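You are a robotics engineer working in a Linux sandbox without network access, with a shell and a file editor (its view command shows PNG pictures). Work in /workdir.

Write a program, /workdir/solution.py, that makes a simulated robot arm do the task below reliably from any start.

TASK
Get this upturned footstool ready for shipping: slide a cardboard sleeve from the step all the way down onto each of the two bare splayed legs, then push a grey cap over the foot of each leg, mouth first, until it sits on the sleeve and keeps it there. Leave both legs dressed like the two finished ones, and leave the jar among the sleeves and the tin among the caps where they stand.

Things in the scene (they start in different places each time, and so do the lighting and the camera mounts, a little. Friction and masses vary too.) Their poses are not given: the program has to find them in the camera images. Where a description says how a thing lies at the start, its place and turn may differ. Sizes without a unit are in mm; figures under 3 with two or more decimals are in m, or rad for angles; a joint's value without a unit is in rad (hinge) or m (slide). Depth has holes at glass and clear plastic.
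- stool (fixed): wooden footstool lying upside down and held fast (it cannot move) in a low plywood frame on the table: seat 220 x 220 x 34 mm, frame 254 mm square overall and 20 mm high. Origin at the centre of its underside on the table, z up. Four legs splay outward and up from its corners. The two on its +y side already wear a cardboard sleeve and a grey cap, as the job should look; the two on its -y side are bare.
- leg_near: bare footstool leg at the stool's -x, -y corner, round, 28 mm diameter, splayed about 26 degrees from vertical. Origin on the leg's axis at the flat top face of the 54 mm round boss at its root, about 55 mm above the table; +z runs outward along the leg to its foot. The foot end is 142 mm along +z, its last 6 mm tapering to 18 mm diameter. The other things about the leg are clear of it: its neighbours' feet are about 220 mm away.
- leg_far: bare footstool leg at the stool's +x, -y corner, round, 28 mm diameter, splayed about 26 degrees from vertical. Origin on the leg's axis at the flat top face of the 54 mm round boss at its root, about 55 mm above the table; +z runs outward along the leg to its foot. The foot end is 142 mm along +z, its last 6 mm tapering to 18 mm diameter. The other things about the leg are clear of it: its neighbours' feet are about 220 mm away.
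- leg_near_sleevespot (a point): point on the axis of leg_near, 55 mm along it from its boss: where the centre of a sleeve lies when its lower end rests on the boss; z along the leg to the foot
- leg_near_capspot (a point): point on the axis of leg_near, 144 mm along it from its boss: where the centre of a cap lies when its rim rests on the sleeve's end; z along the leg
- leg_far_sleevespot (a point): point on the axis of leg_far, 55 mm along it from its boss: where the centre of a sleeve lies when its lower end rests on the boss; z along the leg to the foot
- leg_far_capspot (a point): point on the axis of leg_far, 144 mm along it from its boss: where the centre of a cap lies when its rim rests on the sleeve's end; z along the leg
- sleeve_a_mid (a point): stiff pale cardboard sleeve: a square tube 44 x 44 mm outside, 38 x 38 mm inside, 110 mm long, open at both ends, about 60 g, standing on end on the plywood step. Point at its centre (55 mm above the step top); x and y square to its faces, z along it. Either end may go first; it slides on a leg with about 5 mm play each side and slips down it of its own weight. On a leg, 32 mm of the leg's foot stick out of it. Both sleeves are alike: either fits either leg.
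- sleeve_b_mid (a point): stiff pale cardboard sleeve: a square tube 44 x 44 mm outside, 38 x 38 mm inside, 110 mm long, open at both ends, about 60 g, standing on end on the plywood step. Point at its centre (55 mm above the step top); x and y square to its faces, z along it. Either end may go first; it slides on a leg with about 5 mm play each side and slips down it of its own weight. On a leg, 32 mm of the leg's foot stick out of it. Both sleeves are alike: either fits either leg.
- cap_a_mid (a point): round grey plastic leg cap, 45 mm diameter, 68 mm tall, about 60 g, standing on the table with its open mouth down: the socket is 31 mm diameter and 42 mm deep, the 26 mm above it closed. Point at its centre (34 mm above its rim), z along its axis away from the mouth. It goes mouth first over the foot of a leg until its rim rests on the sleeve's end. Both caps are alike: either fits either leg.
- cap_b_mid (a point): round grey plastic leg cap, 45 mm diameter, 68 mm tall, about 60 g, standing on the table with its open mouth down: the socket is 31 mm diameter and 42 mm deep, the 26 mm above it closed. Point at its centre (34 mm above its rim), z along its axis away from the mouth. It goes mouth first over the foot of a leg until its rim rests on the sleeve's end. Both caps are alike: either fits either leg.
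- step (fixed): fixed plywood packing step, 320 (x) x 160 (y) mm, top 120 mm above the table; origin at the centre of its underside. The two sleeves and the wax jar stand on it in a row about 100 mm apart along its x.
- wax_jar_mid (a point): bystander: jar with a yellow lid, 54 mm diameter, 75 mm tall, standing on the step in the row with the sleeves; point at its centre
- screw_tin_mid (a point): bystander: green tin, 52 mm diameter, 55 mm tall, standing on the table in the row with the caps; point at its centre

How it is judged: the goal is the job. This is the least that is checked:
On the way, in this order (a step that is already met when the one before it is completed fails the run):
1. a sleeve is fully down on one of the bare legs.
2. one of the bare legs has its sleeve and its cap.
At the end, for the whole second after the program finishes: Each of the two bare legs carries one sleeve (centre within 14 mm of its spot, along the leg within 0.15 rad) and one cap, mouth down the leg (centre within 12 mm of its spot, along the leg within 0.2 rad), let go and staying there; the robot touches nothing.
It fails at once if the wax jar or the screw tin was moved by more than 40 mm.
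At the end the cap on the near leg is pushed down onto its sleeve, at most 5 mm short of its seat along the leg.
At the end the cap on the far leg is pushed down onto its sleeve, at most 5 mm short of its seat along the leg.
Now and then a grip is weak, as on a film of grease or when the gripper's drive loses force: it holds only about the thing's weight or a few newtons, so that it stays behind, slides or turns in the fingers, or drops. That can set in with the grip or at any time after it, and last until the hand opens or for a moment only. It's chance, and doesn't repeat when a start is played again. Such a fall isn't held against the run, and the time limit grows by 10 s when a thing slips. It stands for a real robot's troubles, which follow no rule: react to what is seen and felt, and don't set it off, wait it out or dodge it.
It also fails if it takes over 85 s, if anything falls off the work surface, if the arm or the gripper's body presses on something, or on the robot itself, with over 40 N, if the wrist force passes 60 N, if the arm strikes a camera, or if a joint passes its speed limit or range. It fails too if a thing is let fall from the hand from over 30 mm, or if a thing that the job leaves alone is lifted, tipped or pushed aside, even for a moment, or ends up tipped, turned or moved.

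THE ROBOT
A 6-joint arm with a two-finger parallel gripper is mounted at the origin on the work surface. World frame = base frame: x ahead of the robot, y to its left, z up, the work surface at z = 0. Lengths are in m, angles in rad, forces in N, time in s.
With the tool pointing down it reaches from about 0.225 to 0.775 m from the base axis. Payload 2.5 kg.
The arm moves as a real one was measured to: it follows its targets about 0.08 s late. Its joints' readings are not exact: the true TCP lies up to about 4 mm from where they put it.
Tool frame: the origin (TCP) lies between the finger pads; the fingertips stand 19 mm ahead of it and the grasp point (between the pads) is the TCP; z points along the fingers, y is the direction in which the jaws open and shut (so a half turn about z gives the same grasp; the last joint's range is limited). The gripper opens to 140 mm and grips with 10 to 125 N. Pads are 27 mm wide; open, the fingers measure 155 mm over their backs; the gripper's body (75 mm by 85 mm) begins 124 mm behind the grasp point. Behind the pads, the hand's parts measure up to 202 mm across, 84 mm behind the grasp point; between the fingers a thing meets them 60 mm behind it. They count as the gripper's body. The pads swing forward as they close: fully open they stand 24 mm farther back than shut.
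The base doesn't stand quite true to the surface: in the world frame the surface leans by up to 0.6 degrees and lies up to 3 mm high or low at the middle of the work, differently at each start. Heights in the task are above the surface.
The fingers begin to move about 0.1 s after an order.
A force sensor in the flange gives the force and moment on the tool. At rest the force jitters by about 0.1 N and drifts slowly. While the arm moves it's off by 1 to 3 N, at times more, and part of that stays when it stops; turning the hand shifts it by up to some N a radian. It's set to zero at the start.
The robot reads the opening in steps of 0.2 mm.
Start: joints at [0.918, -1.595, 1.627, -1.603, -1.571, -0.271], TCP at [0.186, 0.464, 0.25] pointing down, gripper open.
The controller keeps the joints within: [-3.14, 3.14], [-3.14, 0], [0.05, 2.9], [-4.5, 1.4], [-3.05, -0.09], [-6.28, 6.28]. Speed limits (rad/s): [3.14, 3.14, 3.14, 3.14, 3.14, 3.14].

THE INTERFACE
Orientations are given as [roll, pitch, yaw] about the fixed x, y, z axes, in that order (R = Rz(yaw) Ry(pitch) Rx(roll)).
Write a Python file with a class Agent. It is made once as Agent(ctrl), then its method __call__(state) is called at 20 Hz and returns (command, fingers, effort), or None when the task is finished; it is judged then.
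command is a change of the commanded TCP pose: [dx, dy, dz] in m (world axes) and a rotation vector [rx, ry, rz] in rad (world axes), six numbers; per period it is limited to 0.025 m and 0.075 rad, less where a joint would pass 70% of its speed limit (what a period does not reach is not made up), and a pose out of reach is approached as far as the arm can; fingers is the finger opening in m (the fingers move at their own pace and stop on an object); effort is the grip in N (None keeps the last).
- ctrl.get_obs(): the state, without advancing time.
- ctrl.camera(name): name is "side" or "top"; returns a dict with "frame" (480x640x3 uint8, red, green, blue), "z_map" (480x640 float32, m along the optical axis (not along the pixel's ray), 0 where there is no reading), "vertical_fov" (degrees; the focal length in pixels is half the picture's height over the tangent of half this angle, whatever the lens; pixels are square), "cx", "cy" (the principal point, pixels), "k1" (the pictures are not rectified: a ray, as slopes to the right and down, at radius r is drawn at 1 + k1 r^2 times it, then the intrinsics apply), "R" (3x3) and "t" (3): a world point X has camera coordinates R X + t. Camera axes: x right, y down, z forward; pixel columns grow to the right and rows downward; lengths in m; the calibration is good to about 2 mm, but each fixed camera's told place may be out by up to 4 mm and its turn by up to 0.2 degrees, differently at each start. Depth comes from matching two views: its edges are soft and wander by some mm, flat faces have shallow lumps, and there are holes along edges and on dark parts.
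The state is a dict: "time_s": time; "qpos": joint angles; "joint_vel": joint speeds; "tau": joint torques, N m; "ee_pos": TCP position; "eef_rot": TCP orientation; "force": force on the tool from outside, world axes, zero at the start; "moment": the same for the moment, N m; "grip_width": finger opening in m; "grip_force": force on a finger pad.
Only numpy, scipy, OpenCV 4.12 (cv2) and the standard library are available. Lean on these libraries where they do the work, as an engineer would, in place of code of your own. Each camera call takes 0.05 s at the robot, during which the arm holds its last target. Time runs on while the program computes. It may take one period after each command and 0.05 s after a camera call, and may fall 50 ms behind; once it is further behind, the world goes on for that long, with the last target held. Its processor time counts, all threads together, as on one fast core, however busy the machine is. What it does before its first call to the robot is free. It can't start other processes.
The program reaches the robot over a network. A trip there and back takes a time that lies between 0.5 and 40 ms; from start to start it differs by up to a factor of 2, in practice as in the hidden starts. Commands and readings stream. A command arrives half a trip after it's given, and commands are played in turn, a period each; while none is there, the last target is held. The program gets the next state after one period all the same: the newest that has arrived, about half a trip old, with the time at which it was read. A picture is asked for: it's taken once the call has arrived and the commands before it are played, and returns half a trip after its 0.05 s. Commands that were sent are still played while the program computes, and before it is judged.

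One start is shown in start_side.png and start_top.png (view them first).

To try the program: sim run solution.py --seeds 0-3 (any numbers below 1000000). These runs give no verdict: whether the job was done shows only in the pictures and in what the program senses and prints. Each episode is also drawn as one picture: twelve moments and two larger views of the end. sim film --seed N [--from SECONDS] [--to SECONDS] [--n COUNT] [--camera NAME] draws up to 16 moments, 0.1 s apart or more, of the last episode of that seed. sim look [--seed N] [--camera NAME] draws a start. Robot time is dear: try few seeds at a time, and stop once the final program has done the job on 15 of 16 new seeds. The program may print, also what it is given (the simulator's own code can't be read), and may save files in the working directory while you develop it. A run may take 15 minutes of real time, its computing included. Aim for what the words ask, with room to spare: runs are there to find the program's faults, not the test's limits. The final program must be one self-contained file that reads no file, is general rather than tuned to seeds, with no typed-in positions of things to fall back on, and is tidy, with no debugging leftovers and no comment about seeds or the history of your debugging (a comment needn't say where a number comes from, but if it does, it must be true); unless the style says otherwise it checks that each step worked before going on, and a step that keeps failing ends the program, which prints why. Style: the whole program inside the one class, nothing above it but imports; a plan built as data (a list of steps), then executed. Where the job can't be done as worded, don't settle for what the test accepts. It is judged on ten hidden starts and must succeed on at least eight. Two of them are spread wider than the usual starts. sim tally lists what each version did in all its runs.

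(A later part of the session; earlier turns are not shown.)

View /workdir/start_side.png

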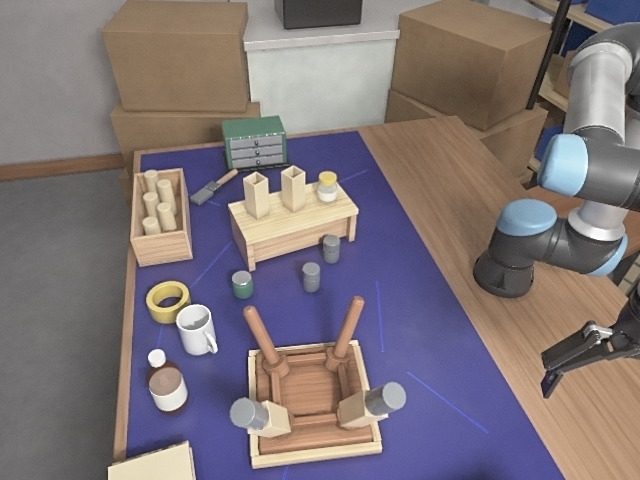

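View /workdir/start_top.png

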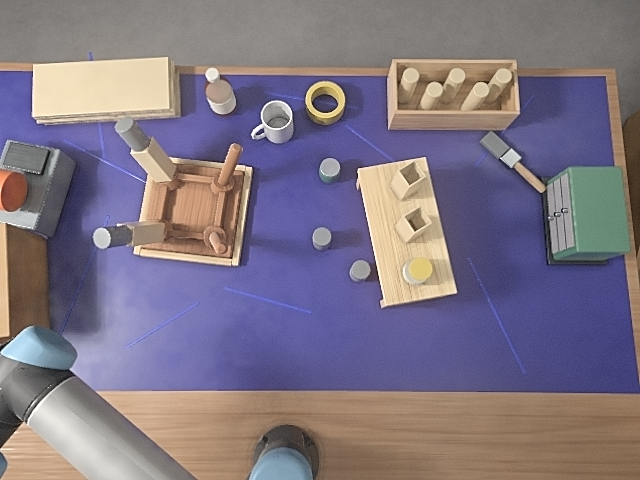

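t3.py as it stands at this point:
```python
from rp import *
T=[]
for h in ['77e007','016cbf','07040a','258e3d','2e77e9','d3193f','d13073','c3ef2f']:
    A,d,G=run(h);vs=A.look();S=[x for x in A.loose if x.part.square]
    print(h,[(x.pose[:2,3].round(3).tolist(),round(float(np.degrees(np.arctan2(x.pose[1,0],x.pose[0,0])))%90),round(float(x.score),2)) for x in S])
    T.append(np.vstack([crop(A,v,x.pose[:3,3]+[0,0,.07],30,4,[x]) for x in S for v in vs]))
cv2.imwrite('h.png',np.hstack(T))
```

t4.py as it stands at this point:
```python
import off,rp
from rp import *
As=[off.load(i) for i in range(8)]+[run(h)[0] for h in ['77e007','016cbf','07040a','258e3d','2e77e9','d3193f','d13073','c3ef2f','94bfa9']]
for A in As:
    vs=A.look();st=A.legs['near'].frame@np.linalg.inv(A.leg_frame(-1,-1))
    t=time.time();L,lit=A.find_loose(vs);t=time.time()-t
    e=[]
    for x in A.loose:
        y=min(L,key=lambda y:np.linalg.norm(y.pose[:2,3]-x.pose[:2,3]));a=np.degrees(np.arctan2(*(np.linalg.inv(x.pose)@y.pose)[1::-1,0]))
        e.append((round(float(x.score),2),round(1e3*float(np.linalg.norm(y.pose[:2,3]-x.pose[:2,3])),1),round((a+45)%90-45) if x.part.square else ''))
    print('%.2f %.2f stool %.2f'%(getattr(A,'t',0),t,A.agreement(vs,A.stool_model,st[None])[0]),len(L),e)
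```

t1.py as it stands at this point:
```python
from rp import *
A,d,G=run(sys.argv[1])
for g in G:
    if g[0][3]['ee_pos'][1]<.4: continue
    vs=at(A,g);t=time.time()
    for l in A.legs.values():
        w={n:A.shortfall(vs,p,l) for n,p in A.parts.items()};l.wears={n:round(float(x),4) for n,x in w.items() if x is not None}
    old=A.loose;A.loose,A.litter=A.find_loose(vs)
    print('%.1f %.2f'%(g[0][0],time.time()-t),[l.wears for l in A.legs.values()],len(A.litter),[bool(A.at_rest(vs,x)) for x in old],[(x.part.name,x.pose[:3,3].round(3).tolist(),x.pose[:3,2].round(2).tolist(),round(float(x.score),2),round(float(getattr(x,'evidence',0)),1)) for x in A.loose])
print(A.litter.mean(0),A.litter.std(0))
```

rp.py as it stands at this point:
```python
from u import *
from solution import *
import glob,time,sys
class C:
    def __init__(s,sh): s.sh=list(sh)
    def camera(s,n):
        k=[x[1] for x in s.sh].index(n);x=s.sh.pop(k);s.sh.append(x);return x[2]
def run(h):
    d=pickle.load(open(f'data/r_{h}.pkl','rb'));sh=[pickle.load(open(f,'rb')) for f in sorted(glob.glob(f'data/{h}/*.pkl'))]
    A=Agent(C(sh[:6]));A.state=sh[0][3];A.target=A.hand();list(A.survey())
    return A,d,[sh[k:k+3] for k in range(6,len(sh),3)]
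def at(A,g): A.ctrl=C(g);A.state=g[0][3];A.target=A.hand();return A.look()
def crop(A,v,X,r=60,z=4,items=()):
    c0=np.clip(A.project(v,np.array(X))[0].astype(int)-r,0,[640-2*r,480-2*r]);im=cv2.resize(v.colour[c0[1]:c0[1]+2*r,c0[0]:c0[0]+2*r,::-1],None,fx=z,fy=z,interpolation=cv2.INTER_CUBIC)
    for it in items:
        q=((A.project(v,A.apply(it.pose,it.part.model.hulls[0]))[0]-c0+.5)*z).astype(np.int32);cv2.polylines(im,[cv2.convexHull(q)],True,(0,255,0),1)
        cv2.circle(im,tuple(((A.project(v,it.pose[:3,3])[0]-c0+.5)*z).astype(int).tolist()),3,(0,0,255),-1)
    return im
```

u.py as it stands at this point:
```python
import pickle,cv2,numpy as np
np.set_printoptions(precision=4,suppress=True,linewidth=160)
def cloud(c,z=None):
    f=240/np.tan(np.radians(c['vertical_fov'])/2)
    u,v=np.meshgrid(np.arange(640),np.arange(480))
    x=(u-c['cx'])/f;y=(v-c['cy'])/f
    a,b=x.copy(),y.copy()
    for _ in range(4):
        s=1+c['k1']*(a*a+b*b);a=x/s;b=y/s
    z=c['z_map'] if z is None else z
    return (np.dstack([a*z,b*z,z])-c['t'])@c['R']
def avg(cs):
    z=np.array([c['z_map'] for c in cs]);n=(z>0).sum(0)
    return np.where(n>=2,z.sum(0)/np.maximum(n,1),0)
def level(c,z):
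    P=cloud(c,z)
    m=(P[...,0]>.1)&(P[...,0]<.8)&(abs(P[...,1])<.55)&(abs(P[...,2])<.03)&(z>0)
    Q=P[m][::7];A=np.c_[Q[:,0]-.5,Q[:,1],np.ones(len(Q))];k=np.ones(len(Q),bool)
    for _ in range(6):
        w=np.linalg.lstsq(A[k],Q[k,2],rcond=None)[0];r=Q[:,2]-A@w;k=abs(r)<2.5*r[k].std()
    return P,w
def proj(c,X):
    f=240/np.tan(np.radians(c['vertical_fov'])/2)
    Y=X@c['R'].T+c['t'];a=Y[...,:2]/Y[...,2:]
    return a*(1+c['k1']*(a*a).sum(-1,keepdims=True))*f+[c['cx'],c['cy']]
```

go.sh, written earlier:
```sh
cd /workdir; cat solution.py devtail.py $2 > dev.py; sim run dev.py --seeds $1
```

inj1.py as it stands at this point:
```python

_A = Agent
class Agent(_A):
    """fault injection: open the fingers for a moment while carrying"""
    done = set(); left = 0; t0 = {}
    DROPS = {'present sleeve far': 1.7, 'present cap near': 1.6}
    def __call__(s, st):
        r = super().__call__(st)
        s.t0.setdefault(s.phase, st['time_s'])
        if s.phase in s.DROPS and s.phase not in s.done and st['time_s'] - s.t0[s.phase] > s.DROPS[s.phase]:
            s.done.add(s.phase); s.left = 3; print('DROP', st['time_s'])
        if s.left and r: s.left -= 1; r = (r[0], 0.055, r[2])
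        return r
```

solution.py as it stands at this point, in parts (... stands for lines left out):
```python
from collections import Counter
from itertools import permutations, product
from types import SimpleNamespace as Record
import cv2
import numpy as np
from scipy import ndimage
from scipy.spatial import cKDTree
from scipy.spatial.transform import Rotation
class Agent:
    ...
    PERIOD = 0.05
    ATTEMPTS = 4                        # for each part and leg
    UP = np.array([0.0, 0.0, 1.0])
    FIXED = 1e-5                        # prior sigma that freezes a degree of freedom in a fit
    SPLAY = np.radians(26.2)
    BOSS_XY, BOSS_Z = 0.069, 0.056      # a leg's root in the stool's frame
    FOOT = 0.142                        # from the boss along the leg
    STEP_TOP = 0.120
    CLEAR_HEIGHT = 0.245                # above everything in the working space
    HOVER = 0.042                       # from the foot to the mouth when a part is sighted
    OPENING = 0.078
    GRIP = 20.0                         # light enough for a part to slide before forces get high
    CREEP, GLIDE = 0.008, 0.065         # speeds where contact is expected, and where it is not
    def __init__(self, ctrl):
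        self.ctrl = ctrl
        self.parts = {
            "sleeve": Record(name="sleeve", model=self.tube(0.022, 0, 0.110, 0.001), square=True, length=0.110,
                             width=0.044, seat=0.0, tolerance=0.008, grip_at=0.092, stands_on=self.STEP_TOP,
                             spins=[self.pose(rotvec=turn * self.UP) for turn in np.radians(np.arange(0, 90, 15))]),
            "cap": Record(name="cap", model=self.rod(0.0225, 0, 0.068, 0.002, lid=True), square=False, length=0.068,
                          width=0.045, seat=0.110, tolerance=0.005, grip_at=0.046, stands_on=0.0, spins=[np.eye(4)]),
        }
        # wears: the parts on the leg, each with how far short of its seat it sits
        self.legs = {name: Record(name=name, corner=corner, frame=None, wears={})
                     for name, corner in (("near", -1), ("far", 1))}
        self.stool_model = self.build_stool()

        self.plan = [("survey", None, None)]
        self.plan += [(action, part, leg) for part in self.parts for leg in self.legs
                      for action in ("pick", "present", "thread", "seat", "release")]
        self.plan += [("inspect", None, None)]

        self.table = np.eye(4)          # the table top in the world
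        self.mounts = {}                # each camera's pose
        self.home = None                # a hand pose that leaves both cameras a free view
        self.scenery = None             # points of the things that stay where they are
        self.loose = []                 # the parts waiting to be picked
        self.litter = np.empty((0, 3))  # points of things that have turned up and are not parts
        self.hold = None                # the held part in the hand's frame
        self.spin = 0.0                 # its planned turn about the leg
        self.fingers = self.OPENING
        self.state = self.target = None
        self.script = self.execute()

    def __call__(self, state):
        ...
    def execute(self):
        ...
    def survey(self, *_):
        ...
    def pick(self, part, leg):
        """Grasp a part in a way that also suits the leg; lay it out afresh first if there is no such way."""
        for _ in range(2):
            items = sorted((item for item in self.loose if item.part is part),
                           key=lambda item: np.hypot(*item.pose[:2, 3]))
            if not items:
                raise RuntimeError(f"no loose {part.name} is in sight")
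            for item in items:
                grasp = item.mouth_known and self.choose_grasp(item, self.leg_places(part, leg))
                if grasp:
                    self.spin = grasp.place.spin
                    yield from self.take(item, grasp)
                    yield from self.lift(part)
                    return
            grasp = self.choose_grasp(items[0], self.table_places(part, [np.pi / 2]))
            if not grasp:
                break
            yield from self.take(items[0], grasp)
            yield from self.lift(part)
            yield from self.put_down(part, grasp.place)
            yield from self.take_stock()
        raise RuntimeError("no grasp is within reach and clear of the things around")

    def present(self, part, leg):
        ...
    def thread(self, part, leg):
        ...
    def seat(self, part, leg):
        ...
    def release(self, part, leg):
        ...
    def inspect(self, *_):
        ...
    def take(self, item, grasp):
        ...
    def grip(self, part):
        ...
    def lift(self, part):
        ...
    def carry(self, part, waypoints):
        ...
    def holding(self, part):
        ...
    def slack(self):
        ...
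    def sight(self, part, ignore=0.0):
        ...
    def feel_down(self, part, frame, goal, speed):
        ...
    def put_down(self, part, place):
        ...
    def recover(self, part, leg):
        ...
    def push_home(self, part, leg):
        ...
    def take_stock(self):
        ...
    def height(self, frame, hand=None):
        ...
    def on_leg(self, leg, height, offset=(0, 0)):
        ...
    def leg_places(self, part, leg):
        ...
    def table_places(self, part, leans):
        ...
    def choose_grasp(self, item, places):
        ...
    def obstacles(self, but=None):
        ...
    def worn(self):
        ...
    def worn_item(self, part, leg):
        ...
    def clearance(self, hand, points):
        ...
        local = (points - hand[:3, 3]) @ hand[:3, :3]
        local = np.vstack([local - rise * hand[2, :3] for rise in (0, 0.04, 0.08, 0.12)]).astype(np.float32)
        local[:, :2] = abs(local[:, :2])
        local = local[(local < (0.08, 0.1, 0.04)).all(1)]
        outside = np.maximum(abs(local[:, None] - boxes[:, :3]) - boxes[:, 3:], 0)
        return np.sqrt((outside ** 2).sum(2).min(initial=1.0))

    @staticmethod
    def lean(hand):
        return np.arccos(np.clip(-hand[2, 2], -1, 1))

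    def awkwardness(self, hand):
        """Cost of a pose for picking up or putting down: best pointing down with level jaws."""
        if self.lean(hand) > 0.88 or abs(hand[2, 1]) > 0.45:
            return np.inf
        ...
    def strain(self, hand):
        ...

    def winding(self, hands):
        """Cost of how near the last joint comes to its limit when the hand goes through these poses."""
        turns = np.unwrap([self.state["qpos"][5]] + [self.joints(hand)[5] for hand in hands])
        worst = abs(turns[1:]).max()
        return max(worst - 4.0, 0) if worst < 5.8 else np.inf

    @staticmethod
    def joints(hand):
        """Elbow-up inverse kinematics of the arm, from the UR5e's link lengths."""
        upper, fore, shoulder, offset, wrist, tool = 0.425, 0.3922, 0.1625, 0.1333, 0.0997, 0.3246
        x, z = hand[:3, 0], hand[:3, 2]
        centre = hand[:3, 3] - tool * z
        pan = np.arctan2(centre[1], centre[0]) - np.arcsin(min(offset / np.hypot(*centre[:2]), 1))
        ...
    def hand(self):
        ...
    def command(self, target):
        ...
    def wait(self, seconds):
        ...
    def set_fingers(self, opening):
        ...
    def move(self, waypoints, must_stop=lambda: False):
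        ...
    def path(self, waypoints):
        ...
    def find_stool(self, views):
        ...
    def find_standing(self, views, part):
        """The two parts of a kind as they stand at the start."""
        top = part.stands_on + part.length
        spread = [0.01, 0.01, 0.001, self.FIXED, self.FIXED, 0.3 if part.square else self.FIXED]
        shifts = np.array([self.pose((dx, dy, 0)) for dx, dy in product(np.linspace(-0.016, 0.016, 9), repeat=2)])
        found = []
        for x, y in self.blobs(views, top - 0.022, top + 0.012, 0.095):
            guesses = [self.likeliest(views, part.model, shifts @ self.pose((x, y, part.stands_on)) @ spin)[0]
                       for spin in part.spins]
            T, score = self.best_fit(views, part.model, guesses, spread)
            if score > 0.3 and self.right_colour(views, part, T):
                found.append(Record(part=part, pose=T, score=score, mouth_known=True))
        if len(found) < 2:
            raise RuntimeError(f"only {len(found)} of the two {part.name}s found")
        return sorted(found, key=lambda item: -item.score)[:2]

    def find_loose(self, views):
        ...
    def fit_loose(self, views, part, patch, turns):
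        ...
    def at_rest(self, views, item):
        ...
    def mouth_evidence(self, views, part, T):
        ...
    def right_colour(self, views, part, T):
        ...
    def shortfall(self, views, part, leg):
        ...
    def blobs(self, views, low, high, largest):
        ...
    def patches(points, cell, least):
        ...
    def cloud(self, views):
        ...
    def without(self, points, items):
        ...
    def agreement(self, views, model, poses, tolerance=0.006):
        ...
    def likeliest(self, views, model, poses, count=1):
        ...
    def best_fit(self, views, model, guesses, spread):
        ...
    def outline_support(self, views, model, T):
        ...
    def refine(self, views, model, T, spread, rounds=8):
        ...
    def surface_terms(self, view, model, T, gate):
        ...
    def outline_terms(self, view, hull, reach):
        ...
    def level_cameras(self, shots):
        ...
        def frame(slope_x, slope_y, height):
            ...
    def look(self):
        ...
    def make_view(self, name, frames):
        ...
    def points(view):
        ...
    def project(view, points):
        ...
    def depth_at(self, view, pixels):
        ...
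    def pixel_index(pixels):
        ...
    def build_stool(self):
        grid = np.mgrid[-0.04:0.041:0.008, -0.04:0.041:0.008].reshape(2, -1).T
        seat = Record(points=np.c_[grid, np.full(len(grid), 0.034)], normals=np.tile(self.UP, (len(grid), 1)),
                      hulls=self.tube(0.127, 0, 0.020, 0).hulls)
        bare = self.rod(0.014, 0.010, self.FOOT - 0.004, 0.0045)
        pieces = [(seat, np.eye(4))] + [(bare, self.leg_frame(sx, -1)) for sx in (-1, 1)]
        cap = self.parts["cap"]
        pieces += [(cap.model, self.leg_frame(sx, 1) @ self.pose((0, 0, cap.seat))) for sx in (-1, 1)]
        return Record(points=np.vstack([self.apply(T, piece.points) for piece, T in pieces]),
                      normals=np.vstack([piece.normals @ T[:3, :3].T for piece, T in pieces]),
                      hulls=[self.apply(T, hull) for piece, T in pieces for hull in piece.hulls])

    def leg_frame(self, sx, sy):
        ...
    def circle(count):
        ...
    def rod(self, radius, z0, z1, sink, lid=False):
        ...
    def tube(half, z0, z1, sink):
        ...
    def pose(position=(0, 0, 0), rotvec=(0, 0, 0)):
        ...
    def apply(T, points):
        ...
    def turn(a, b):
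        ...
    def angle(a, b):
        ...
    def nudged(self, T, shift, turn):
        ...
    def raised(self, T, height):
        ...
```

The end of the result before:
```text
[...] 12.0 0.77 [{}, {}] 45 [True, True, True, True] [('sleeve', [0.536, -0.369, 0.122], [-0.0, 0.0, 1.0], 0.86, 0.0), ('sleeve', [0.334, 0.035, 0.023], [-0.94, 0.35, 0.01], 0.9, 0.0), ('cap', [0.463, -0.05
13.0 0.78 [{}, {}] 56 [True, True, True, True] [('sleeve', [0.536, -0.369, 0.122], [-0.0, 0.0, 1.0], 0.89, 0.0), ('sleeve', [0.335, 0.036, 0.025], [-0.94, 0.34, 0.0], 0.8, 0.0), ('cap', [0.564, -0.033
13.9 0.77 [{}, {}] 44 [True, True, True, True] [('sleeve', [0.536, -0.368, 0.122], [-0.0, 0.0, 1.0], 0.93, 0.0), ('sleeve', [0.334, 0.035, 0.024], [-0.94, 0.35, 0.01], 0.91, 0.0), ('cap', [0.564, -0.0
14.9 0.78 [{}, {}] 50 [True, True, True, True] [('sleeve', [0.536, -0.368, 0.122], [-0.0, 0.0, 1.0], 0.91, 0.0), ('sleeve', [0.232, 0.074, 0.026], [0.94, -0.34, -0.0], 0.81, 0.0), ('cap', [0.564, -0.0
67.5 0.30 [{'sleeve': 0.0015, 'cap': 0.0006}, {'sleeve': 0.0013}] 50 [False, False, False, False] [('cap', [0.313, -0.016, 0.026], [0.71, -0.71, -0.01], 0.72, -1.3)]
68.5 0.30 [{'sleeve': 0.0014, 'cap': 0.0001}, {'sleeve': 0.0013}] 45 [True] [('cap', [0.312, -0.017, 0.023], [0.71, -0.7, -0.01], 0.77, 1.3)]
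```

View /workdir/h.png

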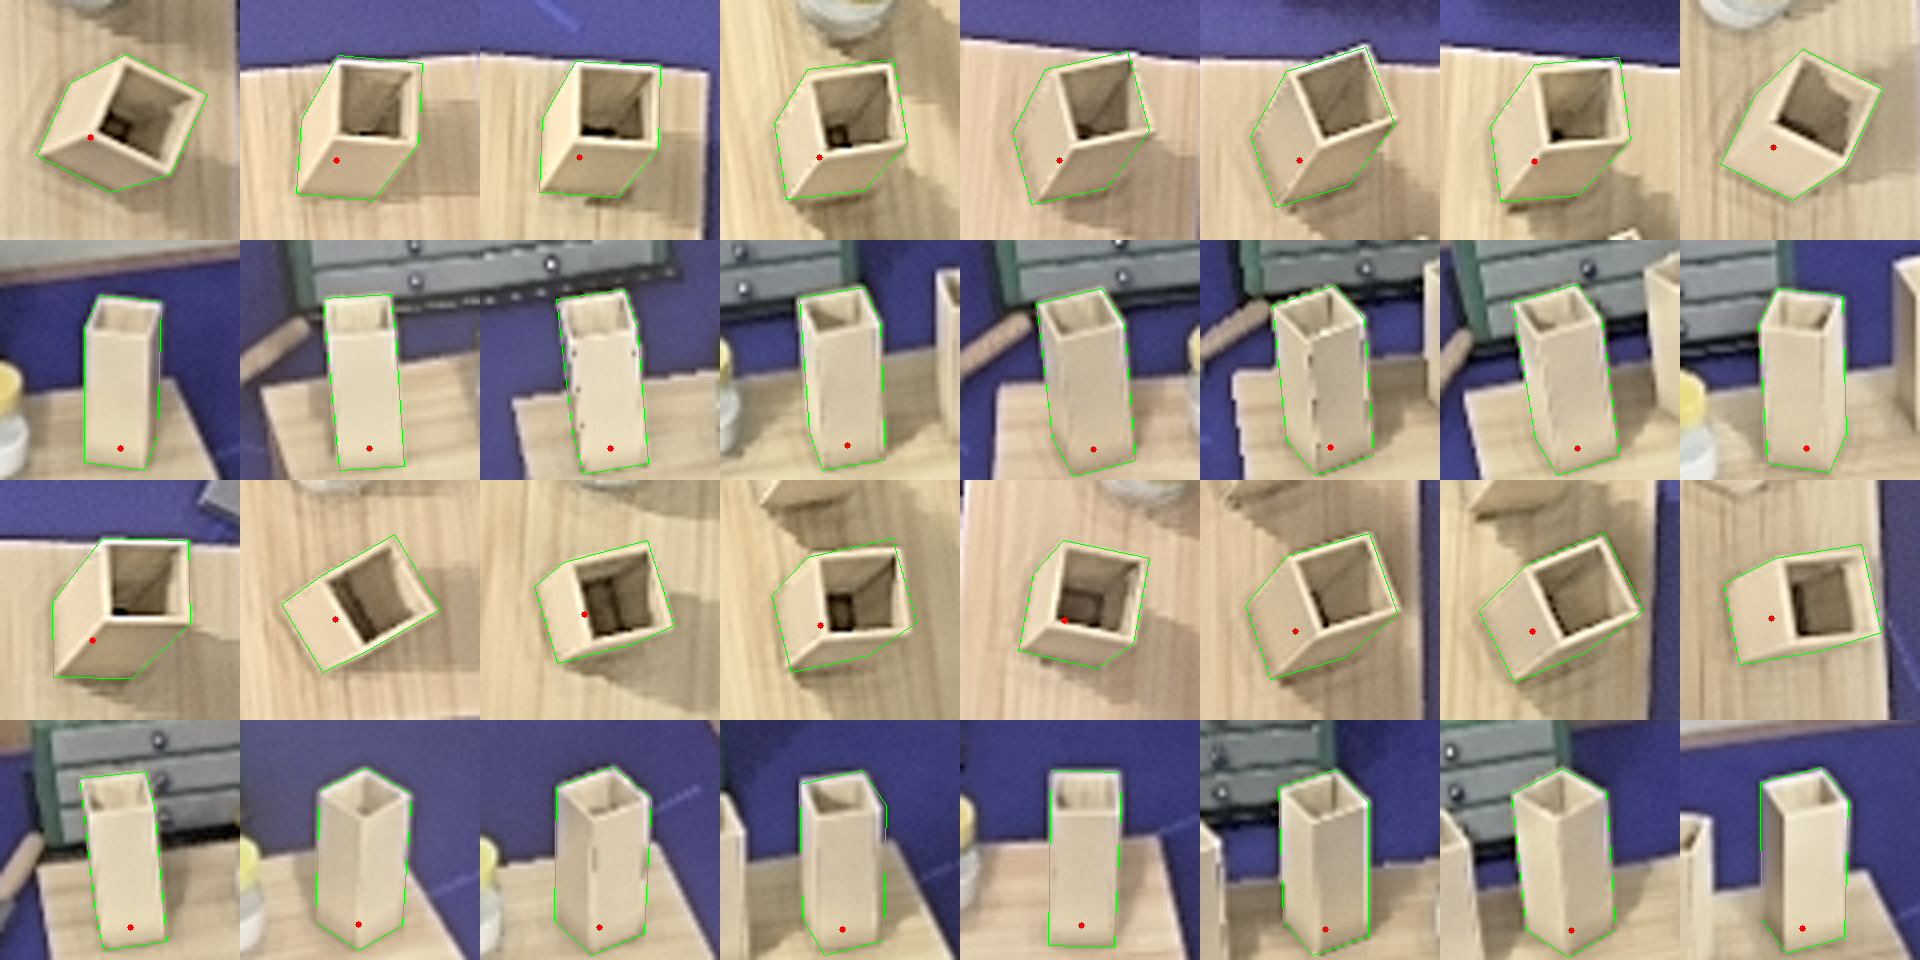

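```bash
cd /workdir; cp solution.py prev.py; python3 - <<'E'
s=open('solution.py').read()
def sub(a,b):
    global s
    assert a in s,a
    s=s.replace(a,b)
i=s.index("    @staticmethod\n    def tube(");j=s.index("    @staticmethod\n    def pose(")
s=s[:i]+'''    def tube(self, half, inner_half, length, sink):
        """A square tube with open ends; `sink` as for rod(). Its upper opening is an outline too."""
        across, along = np.meshgrid(np.linspace(-0.7, 0.7, 5) * half, np.arange(0.007, length - 0.005, 0.006))
        face = np.c_[np.full(across.size, half - sink), across.ravel(), along.ravel()]
        turns = Rotation.from_euler("z", [0, 90, 180, 270], degrees=True).as_matrix()
        return Record(points=np.vstack([face @ R.T for R in turns]), normals=np.repeat(turns[:, :, 0], len(face), 0),
                      hulls=[self.corners(half, 0, length), self.corners(inner_half, length)])

    @staticmethod
    def corners(half, *heights):
        return np.array(list(product((-half, half), (-half, half), heights)))

'''+s[j:]
sub("self.tube(0.022, 0, 0.110, 0.001)","self.tube(0.022, 0.019, 0.110, 0.001)")
sub("hulls=self.tube(0.127, 0, 0.020, 0).hulls","hulls=[self.corners(0.127, 0, 0.020)]")
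open('solution.py','w').write(s)
E
OMP_NUM_THREADS=1 python3 t3.py; OMP_NUM_THREADS=1 python3 t4.py; OMP_NUM_THREADS=1 python3 t1.py 72a447 | cut -c1-200 | sed -n '1,10p'
cat > t5.py <<'E'
from rp import *
import prev
for h in ['016cbf','07040a','2e77e9','d3193f','c3ef2f']:
    A,d,G=run(h);old=prev.Agent(None).parts['sleeve']
    for g in G:
        L=[l for l in d['log'] if l[1]['time_s']<g[0][0]-.01][-1]
        if not L[0].startswith(('present sleeve','thread sleeve')): continue
        r=[]
        for p in (old,A.parts['sleeve']):
            at(A,g);A.fingers=0;A.hold=L[4];list(A.sight(p));r.append(A.hold)
        D=np.linalg.inv(r[0])@r[1];print(h,L[0],(D[:3,3]*1e3).round(1),np.degrees(D[0,2]).round(1),np.round(A.scores,2))
E
python3 t5.py
```

```text
77e007 [([0.413, -0.378], 64, 0.92), ([0.615, -0.371], 1, 0.88)]
016cbf [([0.635, -0.307], 86, 0.87), ([0.432, -0.32], 31, 0.74)]
07040a [([0.573, -0.28], 89, 0.89), ([0.378, -0.261], 16, 0.68)]
258e3d [([0.533, -0.296], 3, 0.93), ([0.44, -0.301], 7, 0.85)]
2e77e9 [([0.62, -0.3], 12, 0.86), ([0.437, -0.259], 78, 0.83)]
d3193f [([0.622, -0.292], 20, 0.94), ([0.521, -0.321], 19, 0.81)]
d13073 [([0.619, -0.339], 10, 0.96), ([0.527, -0.36], 28, 0.81)]
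c3ef2f [([0.51, -0.33], 64, 0.76), ([0.414, -0.355], 10, 0.67)]
0.73 0.78 stool 0.85 4 [(0.9, 0.3, 0), (0.88, 0.3, 1), (0.91, 0.0, ''), (0.77, 0.3, '')]
0.72 0.78 stool 0.89 4 [(0.91, 0.1, 2), (0.87, 0.3, -1), (0.88, 0.3, ''), (0.87, 0.1, '')]
0.72 0.78 stool 0.86 4 [(0.84, 1.5, -2), (0.84, 0.8, 2), (0.94, 0.1, ''), (0.93, 0.2, '')]
0.75 0.75 stool 0.87 4 [(0.94, 0.3, 0), (0.93, 0.5, 1), (0.93, 0.1, ''), (0.89, 0.1, '')]
0.78 0.77 stool 0.88 4 [(0.92, 0.3, 4), (0.89, 0.5, 0), (0.9, 0.0, ''), (0.9, 0.1, '')]
0.74 0.78 stool 0.85 4 [(0.97, 0.3, 0), (0.91, 0.1, 0), (0.93, 0.2, ''), (0.92, 0.2, '')]
0.73 0.78 stool 0.85 4 [(0.85, 0.4, 0), (0.79, 0.4, 1), (0.92, 0.3, ''), (0.87, 0.1, '')]
0.73 0.79 stool 0.87 4 [(0.9, 0.8, -3), (0.89, 0.4, -3), (0.93, 0.1, ''), (0.86, 0.1, '')]
0.00 0.78 stool 0.88 4 [(0.92, 0.2, 0), (0.88, 0.8, -4), (0.91, 0.1, ''), (0.9, 0.3, '')]
0.00 0.78 stool 0.89 4 [(0.87, 0.2, 0), (0.74, 0.1, 0), (0.92, 0.3, ''), (0.91, 0.2, '')]
0.00 0.77 stool 0.88 4 [(0.89, 0.3, 0), (0.68, 0.2, 1), (0.93, 0.1, ''), (0.9, 0.3, '')]
0.00 0.80 stool 0.88 4 [(0.93, 0.5, -2), (0.85, 1.6, -8), (0.88, 0.1, ''), (0.83, 0.1, '')]
0.00 0.84 stool 0.88 4 [(0.86, 0.9, 0), (0.83, 0.5, -2), (0.89, 0.1, ''), (0.86, 0.2, '')]
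0.00 0.82 stool 0.87 4 [(0.94, 0.1, 2), (0.81, 0.2, 0), (0.93, 0.2, ''), (0.9, 0.1, '')]
0.00 0.80 stool 0.86 4 [(0.96, 0.0, 0), (0.81, 0.3, 1), (0.92, 0.1, ''), (0.88, 0.2, '')]
0.00 0.79 stool 0.84 4 [(0.76, 0.0, 0), (0.67, 0.4, 1), (0.88, 0.3, ''), (0.88, 0.1, '')]
0.00 0.77 stool 0.85 4 [(0.95, 0.8, -1), (0.92, 0.2, -1), (0.92, 0.3, ''), (0.9, 0.1, '')]
8.0 0.94 [{}, {}] 45 [True, False, True, True] [('sleeve', [0.536, -0.369, 0.122], [-0.0, 0.0, 1.0], 0.91, 0.0), ('sleeve', [0.232, 0.074, 0.026], [0.94, -0.35, -0.01], 0.85, 0.0), ('cap', [0.564, -0.
9.1 0.91 [{}, {}] 47 [True, True, True, True] [('sleeve', [0.536, -0.369, 0.122], [-0.0, 0.0, 1.0], 0.93, 0.0), ('sleeve', [0.231, 0.073, 0.025], [0.94, -0.35, -0.02], 0.91, 0.0), ('cap', [0.463, -0.0
10.0 0.90 [{}, {}] 49 [True, True, True, True] [('sleeve', [0.231, 0.073, 0.025], [0.94, -0.35, -0.01], 0.9, 0.0), ('sleeve', [0.536, -0.369, 0.121], [-0.0, 0.0, 1.0], 0.93, 0.0), ('cap', [0.564, -0.0
11.1 0.91 [{}, {}] 45 [True, True, True, True] [('sleeve', [0.537, -0.369, 0.121], [-0.0, 0.0, 1.0], 0.9, 0.0), ('sleeve', [0.231, 0.073, 0.025], [0.94, -0.35, -0.01], 0.92, 0.0), ('cap', [0.564, -0.0
12.0 0.92 [{}, {}] 45 [True, True, True, True] [('sleeve', [0.537, -0.369, 0.121], [-0.0, 0.0, 1.0], 0.89, 0.0), ('sleeve', [0.231, 0.073, 0.025], [0.94, -0.35, -0.02], 0.91, 0.0), ('cap', [0.463, -0.
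13.0 0.94 [{}, {}] 56 [True, True, True, True] [('sleeve', [0.536, -0.369, 0.121], [-0.0, 0.0, 1.0], 0.9, 0.0), ('sleeve', [0.231, 0.073, 0.025], [0.94, -0.35, -0.01], 0.9, 0.0), ('cap', [0.564, -0.03
13.9 0.95 [{}, {}] 44 [True, True, True, True] [('sleeve', [0.536, -0.369, 0.122], [-0.0, 0.0, 1.0], 0.92, 0.0), ('sleeve', [0.231, 0.073, 0.025], [0.94, -0.35, -0.01], 0.91, 0.0), ('cap', [0.564, -0.
14.9 0.95 [{}, {}] 50 [True, True, True, True] [('sleeve', [0.536, -0.369, 0.122], [-0.0, 0.0, 1.0], 0.92, 0.0), ('sleeve', [0.231, 0.073, 0.025], [0.94, -0.35, -0.01], 0.92, 0.0), ('cap', [0.564, -0.
67.5 0.36 [{'sleeve': 0.0013, 'cap': 0.0006}, {'sleeve': 0.0012}] 50 [False, False, False, False] [('cap', [0.313, -0.016, 0.026], [0.71, -0.71, -0.01], 0.72, -1.3)]
68.5 0.36 [{'sleeve': 0.001, 'cap': 0.0001}, {'sleeve': 0.0012}] 45 [True] [('cap', [0.312, -0.017, 0.023], [0.71, -0.7, -0.01], 0.77, 1.3)]
016cbf present sleeve near [-0.1 -0.   0. ] 0.3 [0.86 0.86]
016cbf thread sleeve near [-0.1 -0.   0. ] 0.2 [0.83 0.83]
016cbf present sleeve far [-0.2  0.   0.1] 0.3 [0.74 0.73]
016cbf thread sleeve far [ 0.  -0.   0.2] -0.0 [0.73 0.73]
07040a present sleeve near [-0.1  0.1 -0. ] 0.1 [0.84 0.84]
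07040a thread sleeve near [-0.1  0.  -0.1] 0.1 [0.81 0.81]
07040a present sleeve far [-0.1 -0.1 -0. ] 0.1 [0.72 0.71]
07040a thread sleeve far [-0.1 -0.1 -0.1] 0.2 [0.79 0.79]
2e77e9 present sleeve near [-0.1  0.1 -0. ] 0.1 [0.85 0.81]
2e77e9 thread sleeve near [0.1 0.  0.2] -0.1 [0.8 0.8]
2e77e9 present sleeve far [ 0.1  0.  -0. ] -0.1 [0.75 0.75]
2e77e9 thread sleeve far [ 0.2  0.1 -0.1] -0.2 [0.68 0.69]
d3193f present sleeve near [ 0.1  0.1 -0. ] -0.3 [0.8  0.81]
d3193f thread sleeve near [-0.   0.2 -0.2] -0.2 [0.85 0.84]
d3193f present sleeve far [-0.1 -0.1 -0. ] 0.1 [0.76 0.76]
d3193f thread sleeve far [-0.1 -0.   0.1] 0.1 [0.75 0.74]
c3ef2f present sleeve near [-0.1  0.  -0. ] 0.1 [0.79 0.79]
c3ef2f thread sleeve near [-0.1 -0.  -0.1] 0.3 [0.78 0.78]
c3ef2f present sleeve far [-0.1 -0.   0.1] 0.1 [0.74 0.74]
c3ef2f thread sleeve far [-0. -0.  0.] 0.1 [0.74 0.73]
```

```bash
cd /workdir; python3 - <<'E'
s=open('solution.py').read()
def sub(a,b):
    global s
    assert a in s,a
    s=s.replace(a,b)
sub('''            if score > 0.3 and self.right_colour(views, part, T):
''','''            if score > 0.3 and self.right_colour(views, part, T):
                T, score = self.best_fit(views, part.model, [T @ spin for spin in part.spins], spread)
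''')
open('solution.py','w').write(s)
E
OMP_NUM_THREADS=1 python3 t3.py
cat > inj2.py <<'E'

_A = Agent
class Agent(_A):
    """fault injection: lay the first cap down in an awkward pose, and ram the second sleeve's seat to measure the slip force"""
    did = set()
    def present(s, part, leg):
        if part.name == 'cap' and 'lay' not in s.did:
            s.did.add('lay')
            place = s.table_places(part, [np.pi / 2])
            yield from s.put_down(part, s.keep)
            raise RuntimeError('injected: laid down')
        yield from super().present(part, leg)
    def leg_places(s, part, leg):
        if part.name == 'cap' and 'lay' not in s.did:
            P = s.table_places(part, [np.pi / 2])
            for p in P: p.spin = 0
            return P
        return super().leg_places(part, leg)
    def take(s, item, grasp):
        s.keep = grasp.place
        print('take', item.part.name, np.round(grasp.hand[:3, 3], 3), 'toolz', np.round(grasp.hand[:3, 2], 2), 'cost %.1f' % grasp.cost, 'known', getattr(item, 'mouth_known', None))
        yield from super().take(item, grasp)
    def seat(s, part, leg):
        if part.name == 'sleeve' and leg.name == 'near':
            yield from s.feel_down(part, leg.frame, -0.012, s.GLIDE)
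        else:
            yield from super().seat(part, leg)
E
touch VERB; ./go.sh 6 inj2.py
```

```text
77e007 [([0.413, -0.378], 65, 0.93), ([0.615, -0.371], 1, 0.89)]
016cbf [([0.635, -0.307], 86, 0.85), ([0.432, -0.319], 31, 0.73)]
07040a [([0.573, -0.28], 90, 0.88), ([0.378, -0.26], 14, 0.75)]
258e3d [([0.533, -0.296], 3, 0.91), ([0.44, -0.302], 1, 0.91)]
2e77e9 [([0.62, -0.301], 11, 0.87), ([0.437, -0.259], 78, 0.84)]
d3193f [([0.623, -0.292], 22, 0.92), ([0.521, -0.321], 19, 0.84)]
d13073 [([0.619, -0.339], 10, 0.96), ([0.527, -0.361], 29, 0.79)]
c3ef2f [([0.51, -0.33], 64, 0.77), ([0.414, -0.355], 9, 0.65)]
seed 6: ran (79.63 s, 2.88 s of it while the program computed)
  peaks (forces smoothed over 0.04 s; joint_speed as a share of its limit): {'wrist_N': 54.82, 'joint_speed': 0.49}
  printed:
    take sleeve [ 0.512 -0.367  0.214] toolz [-0. -0. -1.] cost 0.4 known True
       WEAK True 5.24 pick sleeve near gf 4.3
       WEAK False 5.69 pick sleeve near gf 2.9
       WEAK True 6.89 pick sleeve near gf 0.0
       WEAK False 7.04 pick sleeve near gf 20.6
       WEAK True 7.29 pick sleeve near gf 10.2
       WEAK False 7.74 pick sleeve near gf 6.7
       WEAK True 8.94 pick sleeve near gf 0.0
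       WEAK False 9.09 pick sleeve near gf 20.6
      0.0- 10.2 pick sleeve near  dF 9 w 43.5 gf 20
     12.0- 12.2    sight dhold [-0.  -2.5 -1. ] [ 0.  -0.1  0. ][0.83 0.83] dF 1 w 43.5 gf 20
     10.2- 12.2 present sleeve near  dF 3 w 43.5 gf 20
     15.7- 15.9    sight dhold [ 0.  0. -0.] [0. 0. 0.][0.81 0.81] dF 1 w 43.5 gf 20
     12.2- 15.9 thread sleeve near mouth [  0.1  -0.1 129.9] dF 2 w 43.5 gf 20
     15.9- 18.8 seat sleeve near mouth [-0.9  1.9 -4.2] dF 56 w 43.5 gf 27
     18.8- 20.5 release sleeve near fit 0.94 -0.6 dF 42 w 78.0 gf 0
    take sleeve [ 0.61  -0.339  0.21 ] toolz [ 0.45  0.12 -0.88] cost 1.4 known True
     20.5- 25.0 pick sleeve far  dF 10 w 43.5 gf 21
     26.7- 26.9    sight dhold [-0.3  1.6 -3. ] [-0.1  0.   0.1][0.76 0.76] dF 1 w 43.5 gf 21
     25.0- 26.9 present sleeve far  dF 5 w 43.5 gf 21
     30.3- 30.5    sight dhold [-0.  0.  0.] [0. 0. 0.][0.76 0.76] dF 1 w 43.5 gf 21
     26.9- 30.5 thread sleeve far mouth [  0.   -0.  129.9] dF 2 w 43.5 gf 21
     30.5- 34.4 seat sleeve far mouth [0.2 0.3 0.4] dF 7 w 43.5 gf 21
     34.4- 36.1 release sleeve far fit 0.87 0.7 dF 8 w 78.0 gf 0
     36.1- 36.1 pick cap near 
    36.1 s, pick (cap, near leg): no grasp is within reach and clear of the things around
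     36.1- 39.6 take_stock  [('cap', array([ 0.398, -0.142,  0.001]), array([0., 0., 1.]), 0.83, 2.79), ('cap', array([ 0.545, -0.089,  0.   ]), array([-0.,  0.,  1.]), 0.88, 2.8)][{'sleeve': np.float64(0.0002643794209368222)}, {'sleeve': np.float64(0.000835208703978324)}] dF 5 w 78.0 gf 0
     36.1- 39.6 recover cap near  dF 5 w 78.0 gf 0
    take cap [ 0.398 -0.142  0.044] toolz [ 0.05 -0.64 -0.77] cost 2.6 known True
     39.6- 44.7 pick cap near  dF 6 w 43.9 gf 21
     44.7- 50.4 put_down cap  dF 20 w 78.0 gf 0
     44.7- 50.4 present cap near  dF 20 w 78.0 gf 0
    50.4 s, present (cap, near leg): injected: laid down
     50.4- 53.5 take_stock  [('cap', array([0.243, 0.272, 0.019]), array([0.71, 0.7 , 0.13]), 0.85, -3.22), ('cap', array([ 0.545, -0.089,  0.   ]), array([-0.,  0.,  1.]), 0.93, 2.66)][{'sleeve': np.float64(-0.0003784002691107069)}, {'sleeve': np.float64(0.0007911389833105686)}] dF 5 w 78.0 gf 0
     50.4- 53.5 recover cap near  dF 5 w 78.0 gf 0
    take cap [0.271 0.3   0.034] toolz [-0.36 -0.36 -0.86] cost 2.0 known True
     53.5- 57.8 pick cap near  dF 13 w 43.9 gf 21
     60.6- 60.8    sight dhold [ 3.3  1.6 -3.3] [-0.1 -5.3  0. ][0.69 0.73] dF 0 w 43.9 gf 21
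     57.8- 60.8 present cap near  dF 11 w 43.9 gf 21
     64.2- 64.3    sight dhold [-0.  0.  0.] [0. 0. 0.][0.67 0.7 ] dF 1 w 43.9 gf 21
     60.8- 64.3 thread cap near mouth [-61.  -60.9  97.6] dF 2 w 43.9 gf 21
     64.3- 66.8 seat cap near mouth [-61.  -60.9  72.1] dF 2 w 43.9 gf 21
     66.8- 68.5 release cap near fit 0.02 0.2 dF 2 w 78.0 gf 0
    68.5 s, release (cap, near leg): it is not on the leg
     68.5- 71.4 take_stock  [('cap', array([0.297, 0.261, 0.022]), array([ 0.76, -0.64,  0.05]), 0.93, -2.6), ('cap', array([ 0.545, -0.089,  0.001]), array([-0.,  0.,  1.]), 0.86, 2.85)][{'sleeve': np.float64(0.0008347680001037916)}, {'sleeve': np.float64(0.0008784580317953705)}] dF 6 w 78.0 gf 0
     68.5- 71.4 recover cap near  dF 6 w 78.0 gf 0
    take cap [0.327 0.236 0.034] toolz [-0.29  0.24 -0.93] cost 2.5 known True
     71.4- 78.3 pick cap near  dF 11 w 78.0 gf 0
    78.3 s, pick (cap, near leg): the fingers get no firm hold of it
    Giving up: pick (cap, near leg) keeps failing.
    saved 5b9ddd
seed 6 drawn, picture: /workdir/pics/film_24_6.png
1 run
```

```bash
cd /workdir; python3 - <<'E'
from u import *
from solution import *
A=Agent(None)
d=pickle.load(open('data/r_5b9ddd.pkl','rb'))
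for ph,st,tg,h,hold,fi in d['log'][::4]:
    if 57<st['time_s']<62 or 35.8<st['time_s']<36.3: print('%.2f'%st['time_s'],ph[:7],tg[:3,3].round(3),h[:3,3].round(3),'%.2f'%A.angle(tg,h),h[:3,2].round(2),st['qpos'].round(2),A.joints(tg).round(2))
E
sim film --seed 6 --from 46 --to 78 --n 16
```

```text
35.92 release [0.703 0.084 0.213] [0.703 0.084 0.212] 0.00 [ 0.08  0.6  -0.79] [-0.36 -1.11  1.26 -1.54 -0.93 -1.04] [-0.36 -1.12  1.27 -1.55 -0.93 -1.04]
57.02 pick ca [0.271 0.3   0.146] [0.271 0.3   0.103] 0.00 [-0.36 -0.36 -0.86] [ 0.58 -1.33  1.69 -1.41 -1.67 -3.32] [ 0.58 -1.36  1.63 -1.31 -1.67  2.97]
57.23 pick ca [0.271 0.3   0.206] [0.272 0.3   0.163] 0.00 [-0.36 -0.36 -0.86] [ 0.58 -1.37  1.58 -1.26 -1.67 -3.32] [ 0.58 -1.39  1.5  -1.16 -1.67  2.97]
57.42 pick ca [0.271 0.3   0.265] [0.272 0.3   0.223] 0.00 [-0.36 -0.36 -0.86] [ 0.58 -1.39  1.45 -1.11 -1.67 -3.32] [ 0.58 -1.39  1.36 -1.01 -1.67  2.97]
57.62 pick ca [0.271 0.3   0.29 ] [0.272 0.3   0.276] 0.00 [-0.36 -0.36 -0.86] [ 0.58 -1.39  1.32 -0.97 -1.67 -3.32] [ 0.58 -1.39  1.29 -0.95 -1.67  2.97]
57.83 present [0.272 0.299 0.291] [0.272 0.3   0.291] 0.01 [-0.36 -0.36 -0.86] [ 0.58 -1.38  1.27 -0.93 -1.67 -3.32] [ 0.58 -1.39  1.29 -0.95 -1.67  2.96]
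58.02 present [0.282 0.287 0.29 ] [0.274 0.297 0.291] 0.12 [-0.35 -0.35 -0.87] [ 0.57 -1.39  1.28 -0.95 -1.67 -3.36] [ 0.55 -1.44  1.34 -1.   -1.68  2.79]
58.23 present [0.298 0.267 0.29 ] [0.286 0.282 0.29 ] 0.18 [-0.31 -0.31 -0.9 ] [ 0.53 -1.45  1.34 -1.01 -1.68 -3.58] [ 0.48 -1.51  1.41 -1.08 -1.68  2.49]
58.42 present [0.313 0.248 0.289] [0.302 0.262 0.289] 0.17 [-0.27 -0.25 -0.93] [ 0.46 -1.52  1.41 -1.09 -1.67 -3.88] [ 0.4  -1.57  1.46 -1.15 -1.66  2.19]
58.62 present [0.328 0.229 0.288] [0.317 0.243 0.288] 0.16 [-0.25 -0.18 -0.95] [ 0.37 -1.57  1.47 -1.15 -1.65 -4.18] [ 0.31 -1.61  1.51 -1.2  -1.62  1.89]
58.83 present [0.343 0.211 0.287] [0.332 0.224 0.288] 0.16 [-0.24 -0.11 -0.96] [ 0.28 -1.61  1.5  -1.2  -1.61 -4.48] [ 0.22 -1.63  1.53 -1.22 -1.58  1.58]
59.02 present [0.358 0.193 0.286] [0.347 0.206 0.287] 0.16 [-0.24 -0.04 -0.97] [ 0.19 -1.63  1.52 -1.21 -1.56 -4.78] [ 0.12 -1.64  1.54 -1.22 -1.53  1.28]
59.23 present [0.373 0.174 0.285] [0.362 0.187 0.286] 0.16 [-0.26  0.03 -0.97] [ 0.09 -1.63  1.52 -1.21 -1.51 -5.09] [ 0.03 -1.62  1.52 -1.2  -1.48  0.98]
59.42 present [0.388 0.155 0.285] [0.377 0.169 0.285] 0.17 [-0.29  0.1  -0.95] [ 0.   -1.6   1.5  -1.18 -1.47 -5.39] [-0.05 -1.57  1.49 -1.15 -1.44  0.68]
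59.62 present [0.404 0.135 0.284] [0.392 0.15  0.284] 0.18 [-0.33  0.16 -0.93] [-0.07 -1.55  1.46 -1.12 -1.43 -5.69] [-0.12 -1.5   1.42 -1.09 -1.42  0.38]
59.83 present [0.42  0.114 0.283] [0.408 0.129 0.284] 0.18 [-0.39  0.21 -0.9 ] [-0.14 -1.47  1.39 -1.05 -1.42 -5.99] [-0.17 -1.41  1.34 -1.   -1.41  0.08]
60.02 present [0.437 0.093 0.282] [0.426 0.114 0.283] 0.20 [-0.45  0.24 -0.86] [-0.17 -1.37  1.29 -0.97 -1.41 -6.26] [-0.21 -1.31  1.23 -0.91 -1.42 -0.2 ]
60.23 present [0.447 0.081 0.272] [0.449 0.158 0.28 ] 0.24 [-0.5   0.2  -0.84] [-0.06 -1.25  1.15 -0.91 -1.41 -6.28] [-0.22 -1.24  1.18 -0.88 -1.44 -0.36]
60.42 present [0.448 0.081 0.262] [0.456 0.179 0.267] 0.21 [-0.52  0.17 -0.84] [-0.02 -1.21  1.12 -0.92 -1.41 -6.28] [-0.22 -1.24  1.2  -0.9  -1.44 -0.37]
60.62 present [0.448 0.081 0.261] [0.456 0.18  0.261] 0.21 [-0.52  0.17 -0.84] [-0.02 -1.21  1.14 -0.94 -1.41 -6.28] [-0.22 -1.24  1.2  -0.9  -1.44 -0.37]
61.05 thread  [0.448 0.081 0.261] [0.456 0.18  0.261] 0.21 [-0.52  0.17 -0.84] [-0.02 -1.21  1.14 -0.94 -1.41 -6.28] [-0.22 -1.24  1.2  -0.9  -1.44 -0.37]
61.25 thread  [0.451 0.083 0.252] [0.457 0.18  0.26 ] 0.22 [-0.53  0.17 -0.83] [-0.02 -1.2   1.14 -0.93 -1.41 -6.28] [-0.21 -1.21  1.19 -0.89 -1.44 -0.36]
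61.45 thread  [0.457 0.087 0.238] [0.461 0.183 0.248] 0.22 [-0.55  0.17 -0.82] [-0.01 -1.16  1.12 -0.92 -1.41 -6.28] [-0.19 -1.16  1.17 -0.88 -1.45 -0.36]
61.65 thread  [0.459 0.089 0.231] [0.466 0.188 0.235] 0.22 [-0.59  0.16 -0.79] [ 0.   -1.11  1.09 -0.91 -1.41 -6.28] [-0.19 -1.13  1.16 -0.88 -1.45 -0.35]
61.85 thread  [0.46  0.089 0.23 ] [0.468 0.189 0.23 ] 0.22 [-0.6   0.16 -0.79] [ 0.01 -1.1   1.08 -0.9  -1.41 -6.28] [-0.19 -1.13  1.16 -0.88 -1.45 -0.35]
picture: /workdir/pics/part_0_6.png
```

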